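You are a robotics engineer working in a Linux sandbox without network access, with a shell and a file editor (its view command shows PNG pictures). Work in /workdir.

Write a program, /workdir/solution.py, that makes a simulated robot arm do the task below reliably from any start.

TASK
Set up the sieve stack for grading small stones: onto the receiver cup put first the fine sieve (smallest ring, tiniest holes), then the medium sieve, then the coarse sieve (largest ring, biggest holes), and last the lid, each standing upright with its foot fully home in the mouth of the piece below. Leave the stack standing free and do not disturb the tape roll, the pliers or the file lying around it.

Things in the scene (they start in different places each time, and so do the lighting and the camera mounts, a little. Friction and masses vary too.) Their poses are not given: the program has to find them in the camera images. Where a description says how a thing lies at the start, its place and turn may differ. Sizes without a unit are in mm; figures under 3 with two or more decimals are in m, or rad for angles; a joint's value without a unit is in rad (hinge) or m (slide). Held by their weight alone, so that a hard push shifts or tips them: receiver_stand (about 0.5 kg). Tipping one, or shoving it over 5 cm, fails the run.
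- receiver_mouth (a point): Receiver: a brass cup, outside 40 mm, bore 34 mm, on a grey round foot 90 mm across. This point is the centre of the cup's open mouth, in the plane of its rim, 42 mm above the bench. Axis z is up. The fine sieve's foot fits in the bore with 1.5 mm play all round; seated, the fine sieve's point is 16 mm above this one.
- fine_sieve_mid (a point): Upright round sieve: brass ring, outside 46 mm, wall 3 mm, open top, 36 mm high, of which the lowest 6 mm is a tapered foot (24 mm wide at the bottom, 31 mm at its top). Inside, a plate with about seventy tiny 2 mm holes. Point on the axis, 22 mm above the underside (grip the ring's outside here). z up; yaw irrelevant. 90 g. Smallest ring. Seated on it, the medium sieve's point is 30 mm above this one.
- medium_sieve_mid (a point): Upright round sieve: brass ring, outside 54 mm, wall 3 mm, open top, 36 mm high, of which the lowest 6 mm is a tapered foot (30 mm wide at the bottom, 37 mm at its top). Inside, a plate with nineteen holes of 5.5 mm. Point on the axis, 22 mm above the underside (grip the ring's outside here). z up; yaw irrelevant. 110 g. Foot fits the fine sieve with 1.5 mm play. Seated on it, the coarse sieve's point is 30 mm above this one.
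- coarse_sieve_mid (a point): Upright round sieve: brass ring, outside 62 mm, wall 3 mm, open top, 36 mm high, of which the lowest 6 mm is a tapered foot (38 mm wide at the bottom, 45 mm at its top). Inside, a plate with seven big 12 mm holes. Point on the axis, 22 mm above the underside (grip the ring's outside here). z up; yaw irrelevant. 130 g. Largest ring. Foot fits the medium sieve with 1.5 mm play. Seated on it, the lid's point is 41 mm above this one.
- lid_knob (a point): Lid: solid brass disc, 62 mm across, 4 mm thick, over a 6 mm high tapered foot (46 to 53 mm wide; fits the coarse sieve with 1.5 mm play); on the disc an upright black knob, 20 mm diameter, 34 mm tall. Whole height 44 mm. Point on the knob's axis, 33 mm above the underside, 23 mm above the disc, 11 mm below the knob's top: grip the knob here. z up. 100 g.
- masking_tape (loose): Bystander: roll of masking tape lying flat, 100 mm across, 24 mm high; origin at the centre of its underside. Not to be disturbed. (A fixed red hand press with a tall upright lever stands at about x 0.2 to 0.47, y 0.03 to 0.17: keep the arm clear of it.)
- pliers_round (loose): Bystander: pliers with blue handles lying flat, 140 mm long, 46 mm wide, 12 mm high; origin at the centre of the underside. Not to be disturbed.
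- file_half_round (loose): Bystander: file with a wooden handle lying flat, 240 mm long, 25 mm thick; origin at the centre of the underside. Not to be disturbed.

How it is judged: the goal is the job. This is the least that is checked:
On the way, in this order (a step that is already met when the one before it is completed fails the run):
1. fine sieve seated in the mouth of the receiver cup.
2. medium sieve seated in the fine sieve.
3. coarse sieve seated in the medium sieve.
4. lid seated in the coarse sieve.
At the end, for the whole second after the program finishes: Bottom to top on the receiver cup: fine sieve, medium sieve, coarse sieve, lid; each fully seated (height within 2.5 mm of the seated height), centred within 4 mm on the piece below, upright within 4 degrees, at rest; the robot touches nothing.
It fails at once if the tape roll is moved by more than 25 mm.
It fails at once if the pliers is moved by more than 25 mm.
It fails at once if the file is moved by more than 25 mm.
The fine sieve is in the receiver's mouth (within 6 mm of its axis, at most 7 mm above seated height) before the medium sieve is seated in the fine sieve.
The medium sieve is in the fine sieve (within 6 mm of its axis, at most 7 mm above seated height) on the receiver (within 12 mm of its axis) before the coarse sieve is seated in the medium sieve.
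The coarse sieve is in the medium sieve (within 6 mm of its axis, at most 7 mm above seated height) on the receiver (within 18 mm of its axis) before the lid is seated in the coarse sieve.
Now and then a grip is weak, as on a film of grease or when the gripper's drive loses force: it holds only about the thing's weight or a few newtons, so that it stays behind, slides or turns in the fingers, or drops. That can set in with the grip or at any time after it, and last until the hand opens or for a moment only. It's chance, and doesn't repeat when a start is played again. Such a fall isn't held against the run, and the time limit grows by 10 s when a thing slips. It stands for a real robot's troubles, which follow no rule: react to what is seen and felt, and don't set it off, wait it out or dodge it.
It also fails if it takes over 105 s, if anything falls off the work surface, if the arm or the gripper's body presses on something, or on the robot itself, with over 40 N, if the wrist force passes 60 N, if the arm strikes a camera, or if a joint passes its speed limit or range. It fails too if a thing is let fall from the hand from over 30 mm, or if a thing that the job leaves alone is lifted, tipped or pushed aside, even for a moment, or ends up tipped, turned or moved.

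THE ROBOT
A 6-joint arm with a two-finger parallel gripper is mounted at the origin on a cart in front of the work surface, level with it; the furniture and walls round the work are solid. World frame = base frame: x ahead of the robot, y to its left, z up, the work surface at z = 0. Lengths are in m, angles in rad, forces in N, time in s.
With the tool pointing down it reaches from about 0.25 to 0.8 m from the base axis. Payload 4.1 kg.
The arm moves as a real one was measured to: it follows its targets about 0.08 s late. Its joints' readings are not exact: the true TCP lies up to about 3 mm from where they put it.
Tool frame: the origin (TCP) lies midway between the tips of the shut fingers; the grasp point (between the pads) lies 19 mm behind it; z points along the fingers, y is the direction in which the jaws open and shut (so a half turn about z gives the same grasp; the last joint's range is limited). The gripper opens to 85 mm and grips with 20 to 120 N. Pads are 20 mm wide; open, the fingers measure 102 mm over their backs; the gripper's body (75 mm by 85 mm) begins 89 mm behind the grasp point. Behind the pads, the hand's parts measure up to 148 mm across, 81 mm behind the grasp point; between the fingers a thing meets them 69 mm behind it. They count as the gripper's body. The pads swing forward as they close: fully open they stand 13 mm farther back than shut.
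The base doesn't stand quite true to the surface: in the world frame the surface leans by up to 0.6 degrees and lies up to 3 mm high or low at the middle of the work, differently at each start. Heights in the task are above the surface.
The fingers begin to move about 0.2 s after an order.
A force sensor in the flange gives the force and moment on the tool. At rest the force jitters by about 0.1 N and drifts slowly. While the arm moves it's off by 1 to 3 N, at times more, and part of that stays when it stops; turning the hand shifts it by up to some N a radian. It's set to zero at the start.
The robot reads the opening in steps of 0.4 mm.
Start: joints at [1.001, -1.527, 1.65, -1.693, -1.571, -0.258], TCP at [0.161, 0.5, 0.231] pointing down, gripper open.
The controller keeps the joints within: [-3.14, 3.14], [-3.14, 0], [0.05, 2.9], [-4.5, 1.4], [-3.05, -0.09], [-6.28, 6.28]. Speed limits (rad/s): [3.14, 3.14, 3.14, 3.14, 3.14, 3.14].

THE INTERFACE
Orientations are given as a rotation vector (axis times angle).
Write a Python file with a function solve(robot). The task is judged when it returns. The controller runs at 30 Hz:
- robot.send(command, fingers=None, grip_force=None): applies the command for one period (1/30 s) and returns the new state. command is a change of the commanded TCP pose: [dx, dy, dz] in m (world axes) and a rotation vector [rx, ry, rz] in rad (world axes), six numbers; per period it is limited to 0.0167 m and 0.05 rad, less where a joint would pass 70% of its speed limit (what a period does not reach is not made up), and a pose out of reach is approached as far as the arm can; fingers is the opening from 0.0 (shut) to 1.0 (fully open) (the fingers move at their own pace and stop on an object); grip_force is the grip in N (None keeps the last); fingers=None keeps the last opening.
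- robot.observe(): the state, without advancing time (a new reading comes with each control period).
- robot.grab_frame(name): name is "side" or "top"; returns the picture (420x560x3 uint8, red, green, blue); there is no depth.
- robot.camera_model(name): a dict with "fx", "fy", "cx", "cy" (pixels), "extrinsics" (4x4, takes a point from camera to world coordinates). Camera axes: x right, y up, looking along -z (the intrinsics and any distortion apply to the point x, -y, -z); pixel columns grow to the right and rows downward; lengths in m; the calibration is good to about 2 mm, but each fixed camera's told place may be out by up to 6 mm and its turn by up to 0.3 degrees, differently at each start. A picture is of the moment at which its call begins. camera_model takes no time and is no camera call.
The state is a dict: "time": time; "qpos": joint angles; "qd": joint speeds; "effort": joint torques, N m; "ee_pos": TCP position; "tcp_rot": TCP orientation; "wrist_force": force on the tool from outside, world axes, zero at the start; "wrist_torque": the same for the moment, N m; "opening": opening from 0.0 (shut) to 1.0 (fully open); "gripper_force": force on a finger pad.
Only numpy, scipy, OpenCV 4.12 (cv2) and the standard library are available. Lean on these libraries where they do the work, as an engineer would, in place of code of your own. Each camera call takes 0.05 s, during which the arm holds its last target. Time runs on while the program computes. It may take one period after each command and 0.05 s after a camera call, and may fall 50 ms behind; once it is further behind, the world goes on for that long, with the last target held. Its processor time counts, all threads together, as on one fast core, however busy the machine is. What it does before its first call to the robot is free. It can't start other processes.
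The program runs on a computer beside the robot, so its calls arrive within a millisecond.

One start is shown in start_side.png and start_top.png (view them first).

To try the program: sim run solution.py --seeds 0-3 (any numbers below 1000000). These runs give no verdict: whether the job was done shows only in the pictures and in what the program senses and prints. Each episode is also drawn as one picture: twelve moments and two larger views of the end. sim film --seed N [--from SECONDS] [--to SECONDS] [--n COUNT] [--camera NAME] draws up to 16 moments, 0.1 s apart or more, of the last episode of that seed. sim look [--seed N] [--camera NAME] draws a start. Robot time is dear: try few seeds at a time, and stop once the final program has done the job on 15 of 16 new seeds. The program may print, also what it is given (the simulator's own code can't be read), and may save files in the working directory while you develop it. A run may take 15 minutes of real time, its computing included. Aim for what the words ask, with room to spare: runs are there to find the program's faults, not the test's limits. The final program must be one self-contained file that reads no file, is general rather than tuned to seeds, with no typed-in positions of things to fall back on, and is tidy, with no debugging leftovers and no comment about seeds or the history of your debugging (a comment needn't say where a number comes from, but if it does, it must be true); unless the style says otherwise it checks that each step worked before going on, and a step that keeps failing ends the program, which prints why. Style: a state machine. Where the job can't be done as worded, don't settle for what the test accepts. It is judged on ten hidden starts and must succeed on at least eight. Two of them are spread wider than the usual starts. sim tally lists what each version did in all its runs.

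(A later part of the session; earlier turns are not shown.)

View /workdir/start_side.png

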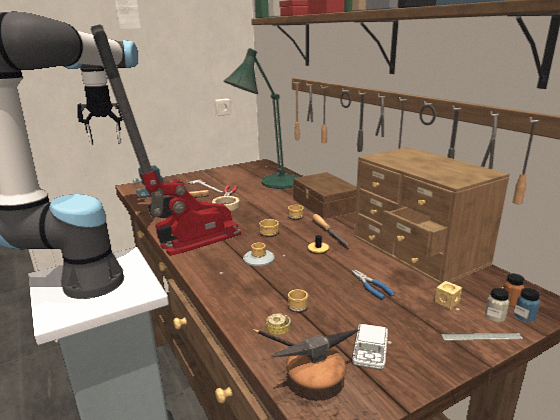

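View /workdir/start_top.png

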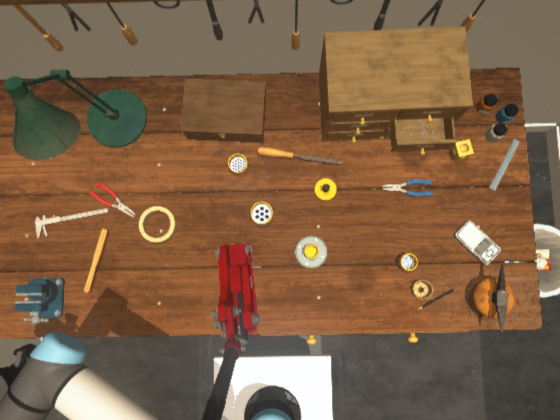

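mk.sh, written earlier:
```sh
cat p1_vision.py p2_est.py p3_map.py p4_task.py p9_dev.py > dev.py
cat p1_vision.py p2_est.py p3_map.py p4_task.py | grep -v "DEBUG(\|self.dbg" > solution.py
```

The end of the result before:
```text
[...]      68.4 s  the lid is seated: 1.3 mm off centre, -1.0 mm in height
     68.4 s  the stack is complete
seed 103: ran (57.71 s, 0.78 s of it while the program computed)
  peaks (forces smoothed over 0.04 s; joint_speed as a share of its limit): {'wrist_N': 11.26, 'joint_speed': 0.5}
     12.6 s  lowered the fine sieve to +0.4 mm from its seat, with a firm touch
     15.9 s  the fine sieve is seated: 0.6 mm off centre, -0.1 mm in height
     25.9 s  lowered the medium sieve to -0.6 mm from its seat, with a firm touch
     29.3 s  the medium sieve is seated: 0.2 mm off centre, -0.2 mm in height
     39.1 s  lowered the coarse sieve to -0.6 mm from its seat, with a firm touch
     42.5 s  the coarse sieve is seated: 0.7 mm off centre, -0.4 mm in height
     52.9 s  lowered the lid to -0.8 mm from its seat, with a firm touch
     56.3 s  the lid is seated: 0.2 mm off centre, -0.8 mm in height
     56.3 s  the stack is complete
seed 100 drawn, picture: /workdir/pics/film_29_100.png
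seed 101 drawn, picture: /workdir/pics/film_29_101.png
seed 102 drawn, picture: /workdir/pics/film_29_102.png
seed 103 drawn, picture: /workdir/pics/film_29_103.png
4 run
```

```bash
cd /workdir; sim run solution.py --seeds 104-107 > f2.txt; grep -v "gripped\|printed\|with a firm" f2.txt | cut -c1-170
cat > ends.py <<'E'
import cv2,numpy as np,glob,sys,os
T=[]
for s in range(int(sys.argv[1]),int(sys.argv[2])+1):
    f=max(glob.glob(f'pics/film_*_{s}.png'),key=os.path.getmtime);im=cv2.imread(f)
    t=np.hstack([im[790:1030,110:500],im[810:1050,770:1080]]);t=cv2.resize(t,None,fx=1.4,fy=1.4,interpolation=cv2.INTER_CUBIC);cv2.putText(t,str(s),(5,22),0,.7,(255,255,255),2);T.append(t)
cv2.imwrite('z2.png',np.vstack([np.hstack(T[i:i+2]) for i in range(0,len(T),2)]))
E
python3 ends.py 100 107
```

View /workdir/z2.png

```text
seed 104: ran (59.48 s, 0.78 s of it while the program computed)
  peaks (forces smoothed over 0.04 s; joint_speed as a share of its limit): {'wrist_N': 16.8, 'joint_speed': 0.55}
     15.4 s  the fine sieve is seated: 1.1 mm off centre, -0.8 mm in height
     30.1 s  the medium sieve is seated: 1.4 mm off centre, -0.1 mm in height
     43.7 s  the coarse sieve is seated: 1.4 mm off centre, -0.4 mm in height
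     58.1 s  the lid is seated: 1.6 mm off centre, -0.2 mm in height
     58.1 s  the stack is complete
seed 105: ran (57.21 s, 0.61 s of it while the program computed)
  peaks (forces smoothed over 0.04 s; joint_speed as a share of its limit): {'wrist_N': 10.65, 'joint_speed': 0.38}
     15.8 s  the fine sieve is seated: 1.5 mm off centre, -0.2 mm in height
     28.9 s  the medium sieve is seated: 2.7 mm off centre, +0.0 mm in height
     42.0 s  the coarse sieve is seated: 0.9 mm off centre, -1.7 mm in height
     55.8 s  the lid is seated: 1.1 mm off centre, -0.6 mm in height
     55.8 s  the stack is complete
seed 106: ran (59.73 s, 0.83 s of it while the program computed)
  peaks (forces smoothed over 0.04 s; joint_speed as a share of its limit): {'wrist_N': 12.73, 'joint_speed': 0.44}
     16.8 s  the fine sieve is seated: 1.6 mm off centre, -1.5 mm in height
     30.5 s  the medium sieve is seated: 1.4 mm off centre, -0.8 mm in height
     44.5 s  the coarse sieve is seated: 1.6 mm off centre, -0.8 mm in height
     58.3 s  the lid is seated: 1.1 mm off centre, -1.2 mm in height
     58.3 s  the stack is complete
seed 107: ran (54.78 s, 0.65 s of it while the program computed)
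  peaks (forces smoothed over 0.04 s; joint_speed as a share of its limit): {'wrist_N': 14.12, 'joint_speed': 0.45}
     15.2 s  the fine sieve is seated: 0.5 mm off centre, -1.0 mm in height
     28.0 s  the medium sieve is seated: 0.6 mm off centre, -0.7 mm in height
     40.9 s  the coarse sieve is seated: 1.0 mm off centre, -0.4 mm in height
     53.4 s  the lid is seated: 1.4 mm off centre, -0.3 mm in height
     53.4 s  the stack is complete
seed 104 drawn, picture: /workdir/pics/film_33_104.png
seed 105 drawn, picture: /workdir/pics/film_33_105.png
seed 106 drawn, picture: /workdir/pics/film_33_106.png
seed 107 drawn, picture: /workdir/pics/film_33_107.png
4 run
```

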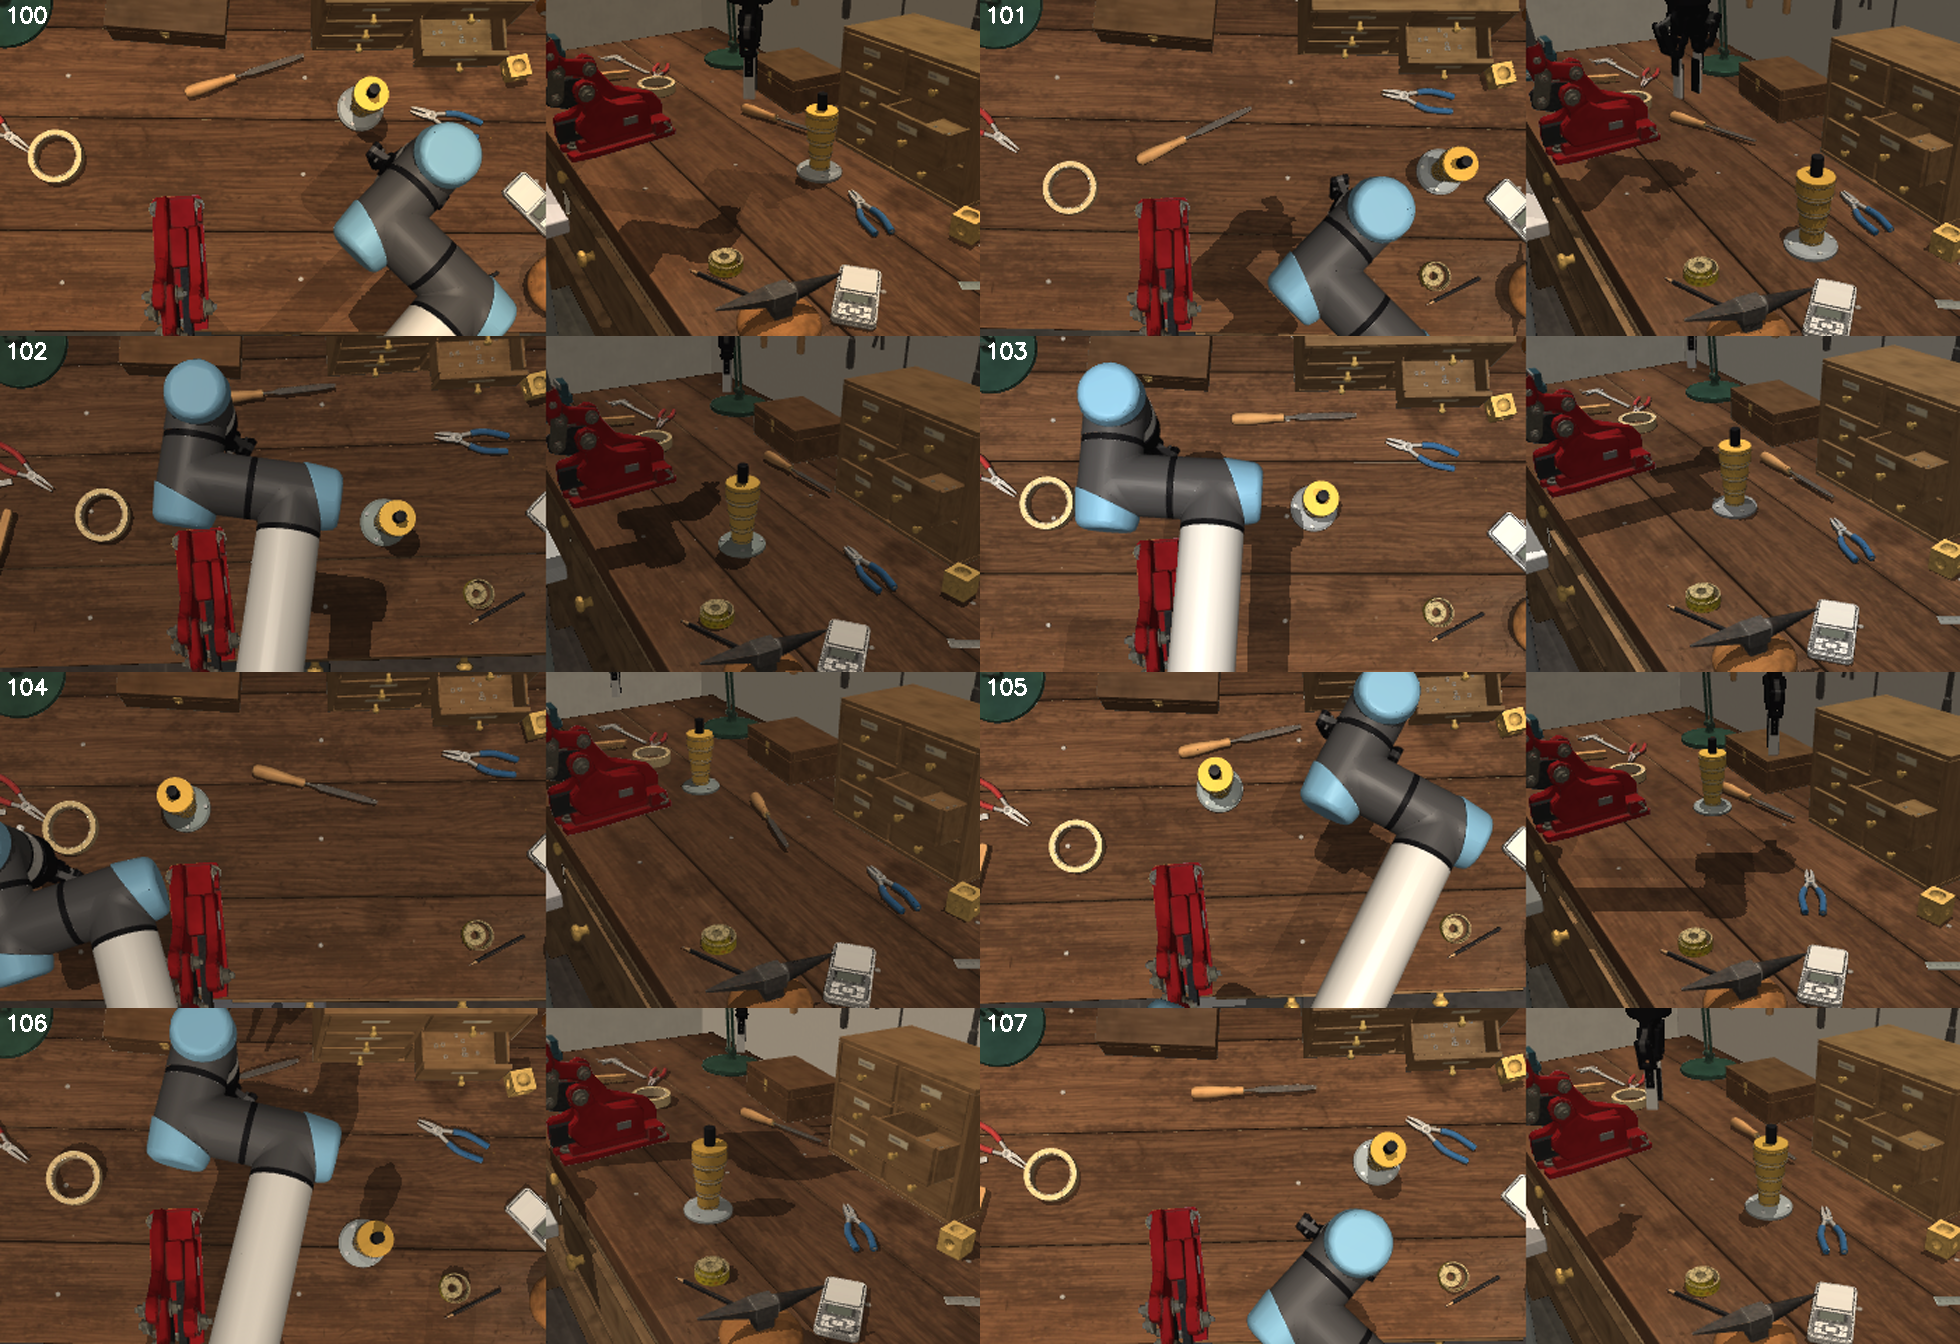

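```bash
cd /workdir; cat dev.py > inj3.py; cat >> inj3.py <<'E'

_take=Job.take_to
def take_to(self,goal,turn,give_up=lambda:False):
    n=[0];first=self.tries[self.part]==1 and turn==self.grasp.turn and not getattr(self,'d%d'%self.level,0)
    setattr(self,'d%d'%self.level,1)
    def g():
        n[0]+=1
        if first and self.level==1 and n[0]==35: return True
        if first and self.level==2 and n[0]>22 and self.arm.position[2]<.03 and n[0]<1000:
            n[0]=1000;self.arm.order_fingers(.075);self.arm.robot.send(np.zeros(6));self.arm.robot.send(np.zeros(6));self.arm.robot.send(np.zeros(6));self.arm.robot.send(np.zeros(6))
        if n[0]==1006: self.arm.order_fingers(.075)
        return give_up()
    return _take(self,goal,turn,g)
Job.take_to=take_to
E
sim run inj3.py --seeds 5 | grep -v " fit " | cut -c1-170
```

```text
seed 5: ran (81.25 s, 2.08 s of it while the program computed)
  peaks (forces smoothed over 0.04 s; joint_speed as a share of its limit): {'wrist_N': 11.64, 'joint_speed': 0.47}
  printed:
      6.7 s  gripped the fine sieve (hand leaning 10 degrees)
      7.4 s  the grip on the fine sieve failed on lifting
     12.1 s  found the fine sieve on the bench
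     16.9 s  gripped the fine sieve (hand leaning 20 degrees)
     22.4 s  lowered the fine sieve to -0.7 mm from its seat, with a firm touch
     25.4 s  the fine sieve is seated: 0.7 mm off centre, -0.8 mm in height
     29.5 s  gripped the medium sieve (hand leaning 20 degrees)
     31.5 s  the medium sieve slipped or met something on the way
     37.5 s  found the medium sieve on the bench
     37.5 s  the fine sieve is seated: 0.6 mm off centre, -0.5 mm in height
     41.9 s  gripped the medium sieve (hand leaning 20 degrees)
     47.6 s  lowered the medium sieve to -0.6 mm from its seat, with a firm touch
     51.1 s  the medium sieve is seated: 1.1 mm off centre, -0.2 mm in height
     55.1 s  gripped the coarse sieve (hand leaning 20 degrees)
     62.6 s  lowered the coarse sieve to -0.2 mm from its seat, with a firm touch
     66.2 s  the coarse sieve is seated: 1.6 mm off centre, -0.5 mm in height
     70.1 s  gripped the lid (hand leaning 20 degrees)
     76.7 s  lowered the lid to -0.8 mm from its seat, with a firm touch
     79.7 s  the lid is seated: 0.4 mm off centre, -0.8 mm in height
     79.7 s  the stack is complete
    rec 94718 [-0.73 -0.37  0.47 -0.56  0.05  1.91 -0.76  0.04  1.22 -0.46 -1.51  1.   -1.76  2.07 -0.02 -2.48 10.01 -0.28 -0.59 -0.46  0.94  0.07 -0.16]
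seed 5 drawn, picture: /workdir/pics/film_34_5.png
1 run
```

```bash
cd /workdir; sim run solution.py --seeds 108-111 > f3.txt; sim run solution.py --seeds 112-115 > f4.txt; cat f3.txt f4.txt | grep -v "gripped\|printed\|with a firm\|drawn" | cut -c1-170; python3 ends.py 108 115; sim tally solution.py
```

View /workdir/z2.png

```text
seed 108: ran (57.61 s, 0.91 s of it while the program computed)
  peaks (forces smoothed over 0.04 s; joint_speed as a share of its limit): {'wrist_N': 7.77, 'joint_speed': 0.61}
     14.9 s  the fine sieve is seated: 1.1 mm off centre, -0.5 mm in height
     28.3 s  the medium sieve is seated: 1.7 mm off centre, -0.5 mm in height
     43.2 s  the coarse sieve is seated: 1.2 mm off centre, -0.8 mm in height
     56.2 s  the lid is seated: 0.5 mm off centre, -1.4 mm in height
     56.2 s  the stack is complete
seed 109: ran (56.88 s, 0.74 s of it while the program computed)
  peaks (forces smoothed over 0.04 s; joint_speed as a share of its limit): {'wrist_N': 10.81, 'joint_speed': 0.41}
     15.9 s  the fine sieve is seated: 0.5 mm off centre, -0.2 mm in height
     29.1 s  the medium sieve is seated: 1.1 mm off centre, -1.4 mm in height
     42.7 s  the coarse sieve is seated: 0.6 mm off centre, -0.8 mm in height
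     55.5 s  the lid is seated: 0.9 mm off centre, -0.4 mm in height
     55.5 s  the stack is complete
seed 110: ran (65.61 s, 1.04 s of it while the program computed)
  peaks (forces smoothed over 0.04 s; joint_speed as a share of its limit): {'wrist_N': 12.09, 'joint_speed': 0.39}
     15.0 s  the fine sieve is seated: 0.7 mm off centre, +0.1 mm in height
     19.8 s  the grip on the medium sieve failed on lifting
     24.4 s  found the medium sieve on the bench
     24.4 s  the fine sieve is seated: 0.6 mm off centre, +0.2 mm in height
     37.9 s  the medium sieve is seated: 0.2 mm off centre, -0.2 mm in height
     51.8 s  the coarse sieve is seated: 0.2 mm off centre, -0.4 mm in height
     64.2 s  the lid is seated: 0.4 mm off centre, -0.5 mm in height
     64.2 s  the stack is complete
seed 111: ran (68.64 s, 1.11 s of it while the program computed)
  peaks (forces smoothed over 0.04 s; joint_speed as a share of its limit): {'wrist_N': 10.02, 'joint_speed': 0.45}
      7.4 s  the grip on the fine sieve failed on lifting
     11.9 s  found the fine sieve on the bench
     25.2 s  the fine sieve is seated: 0.9 mm off centre, -2.4 mm in height
     38.0 s  the medium sieve is seated: 0.4 mm off centre, -0.2 mm in height
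     45.4 s  the coarse sieve has slid 3 mm in the fingers
     52.7 s  the coarse sieve is seated: 0.2 mm off centre, -0.3 mm in height
     60.0 s  the lid has slid 4 mm in the fingers
     67.2 s  the lid is seated: 0.1 mm off centre, +0.2 mm in height
     67.2 s  the stack is complete
4 run
seed 112: ran (56.72 s, 0.72 s of it while the program computed)
  peaks (forces smoothed over 0.04 s; joint_speed as a share of its limit): {'wrist_N': 11.3, 'joint_speed': 0.41}
     15.0 s  the fine sieve is seated: 0.5 mm off centre, -0.8 mm in height
     28.3 s  the medium sieve is seated: 0.3 mm off centre, -0.7 mm in height
     42.2 s  the coarse sieve is seated: 0.7 mm off centre, -0.6 mm in height
     55.2 s  the lid is seated: 0.6 mm off centre, -1.0 mm in height
     55.2 s  the stack is complete
seed 113: ran (58.33 s, 0.87 s of it while the program computed)
  peaks (forces smoothed over 0.04 s; joint_speed as a share of its limit): {'wrist_N': 10.86, 'joint_speed': 0.42}
     15.1 s  the fine sieve is seated: 1.3 mm off centre, -0.6 mm in height
     27.6 s  the medium sieve is seated: 0.9 mm off centre, -0.7 mm in height
     41.8 s  the coarse sieve is seated: 0.8 mm off centre, -0.9 mm in height
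     56.9 s  the lid is seated: 0.9 mm off centre, -1.3 mm in height
     56.9 s  the stack is complete
seed 114: ran (76.15 s, 1.05 s of it while the program computed)
  peaks (forces smoothed over 0.04 s; joint_speed as a share of its limit): {'wrist_N': 17.65, 'joint_speed': 0.41}
      9.0 s  the fine sieve has slid 4 mm in the fingers
     15.4 s  the fine sieve is seated: 1.2 mm off centre, -0.9 mm in height
     29.9 s  the medium sieve is seated: 0.7 mm off centre, -0.8 mm in height
     34.7 s  the grip on the coarse sieve failed on lifting
     39.0 s  found the coarse sieve on the bench
     39.0 s  the medium sieve is seated: 0.5 mm off centre, -0.9 mm in height
     43.7 s  the grip on the coarse sieve failed on lifting
     48.0 s  found the coarse sieve on the bench
     48.0 s  the medium sieve is seated: 0.3 mm off centre, -0.6 mm in height
     61.3 s  the coarse sieve is seated: 0.7 mm off centre, -1.2 mm in height
     74.8 s  the lid is seated: 1.1 mm off centre, -1.0 mm in height
     74.8 s  the stack is complete
seed 115: ran (55.61 s, 0.88 s of it while the program computed)
  peaks (forces smoothed over 0.04 s; joint_speed as a share of its limit): {'wrist_N': 12.31, 'joint_speed': 0.45}
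     14.6 s  the fine sieve is seated: 1.2 mm off centre, -0.4 mm in height
     27.3 s  the medium sieve is seated: 0.8 mm off centre, -0.3 mm in height
     40.4 s  the coarse sieve is seated: 0.3 mm off centre, -0.6 mm in height
     54.2 s  the lid is seated: 0.3 mm off centre, -0.6 mm in height
     54.2 s  the stack is complete
4 run
version 1, dump.py: 4 runs, on seeds 0-3; peak wrist force 0 N, highest fall 0 mm, largest shift of a thing to be left alone 0 mm
version 2, probe.py: 1 runs, on seeds 2; peak wrist force 2 N, highest fall 0 mm, largest shift of a thing to be left alone 0 mm
version 3, dump.py: 8 runs, on seeds 4-11; peak wrist force 0 N, highest fall 0 mm, largest shift of a thing to be left alone 0 mm
version 4, dev.py: 2 runs, on seeds 2-3; peak wrist force 8 N, highest fall 0 mm, largest shift of a thing to be left alone 0 mm
version 5, dev.py: 2 runs, on seeds 2-3; peak wrist force 12 N, highest fall 0 mm, largest shift of a thing to be left alone 0 mm
version 6, dev.py: 2 runs, on seeds 1-2; peak wrist force 13 N, highest fall 0 mm, largest shift of a thing to be left alone 0 mm
version 7, dev.py: 4 runs, on seeds 0,6,8,11; peak wrist force 15 N, highest fall 0 mm, largest shift of a thing to be left alone 0 mm
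version 8, inj1.py: 1 runs, on seeds 4; peak wrist force 12 N, highest fall 0 mm, largest shift of a thing to be left alone 0 mm
version 9, inj2.py: 1 runs, on seeds 7; peak wrist force 13 N, highest fall 1 mm, largest shift of a thing to be left alone 0 mm
version 10, solution.py as it stands: 16 runs, on seeds 100-115; peak wrist force 18 N, highest fall 0 mm, largest shift of a thing to be left alone 0 mm
version 11, inj3.py: 1 runs, on seeds 5; peak wrist force 12 N, highest fall 7 mm, largest shift of a thing to be left alone 0 mm
```

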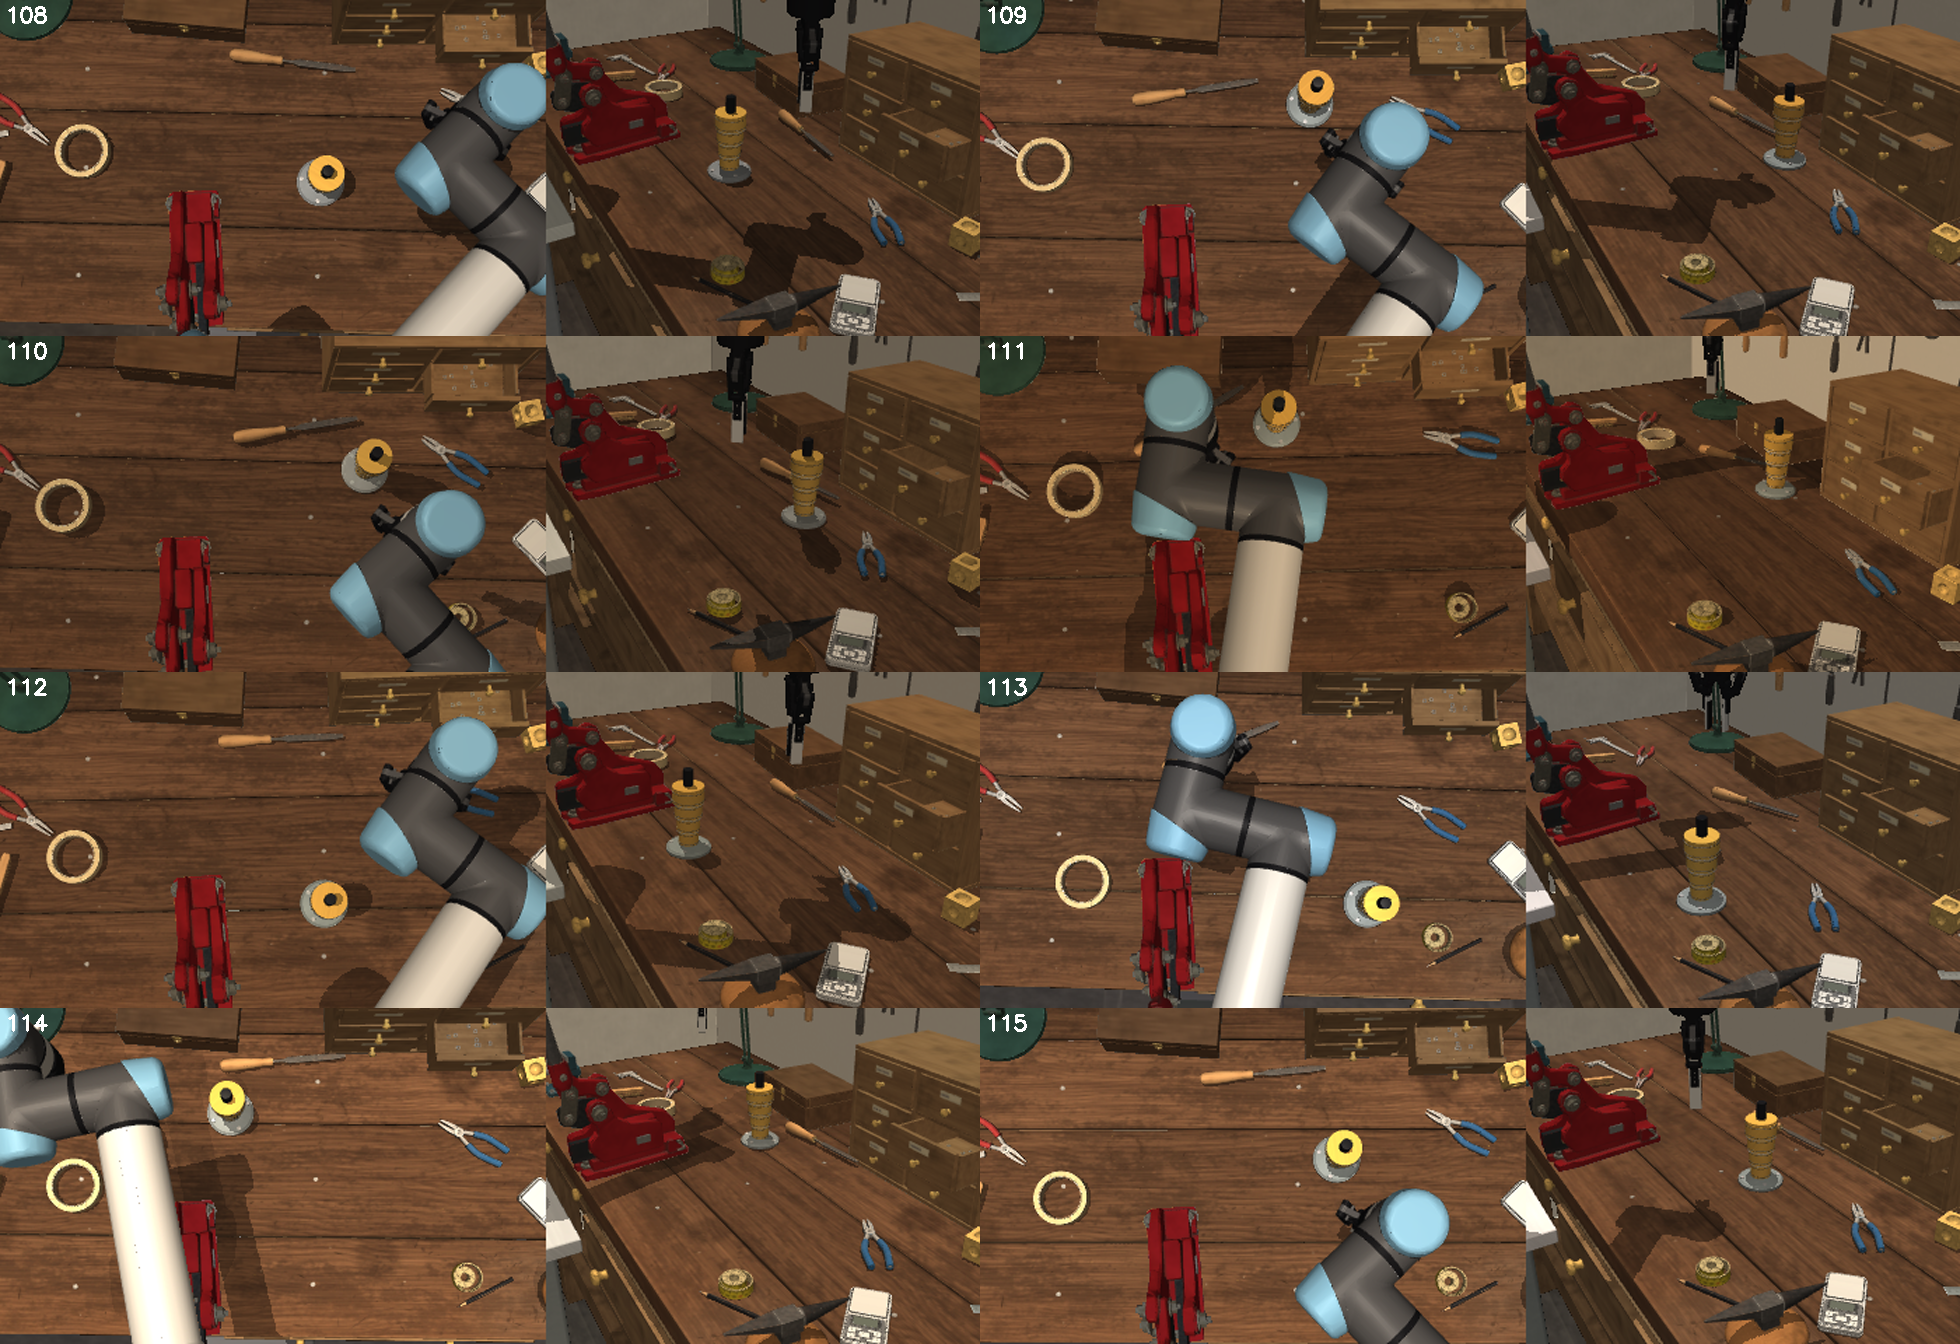

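```bash
cd /workdir; grep -n -i "debug\|dbg\|seed\|pickle\|open(" solution.py; grep -n "^import\|^from" solution.py; wc -l solution.py; grep -h "without a firm\|early" f?.txt; mkdir -p dev && mv p[0-9]_*.py t[0-9].py v[0-9].py inj?.py dev.py tmpmod.py geo.py clear.py c2.py chk.py show.py lg.py ends.py dump.py probe.py mk.sh o[0-3] *.txt m?.png z?.png data looks dev/; rm -rf __pycache__; ls; sim tally solution.py | grep "as it stands"
```

```text
9:from collections import deque
10:from dataclasses import dataclass
11:from enum import Enum, auto
13:import cv2
14:import numpy as np
15:from scipy import ndimage, sparse
16:from scipy.sparse.csgraph import dijkstra
17:from scipy.spatial.transform import Rotation
1182 solution.py
     12.9 s  lowered the fine sieve to -3.9 mm from its seat, without a firm touch
dev
pics
solution.py
start_side.png
start_top.png
version 10, solution.py as it stands: 16 runs, on seeds 100-115; peak wrist force 18 N, highest fall 0 mm, largest shift of a thing to be left alone 0 mm
```

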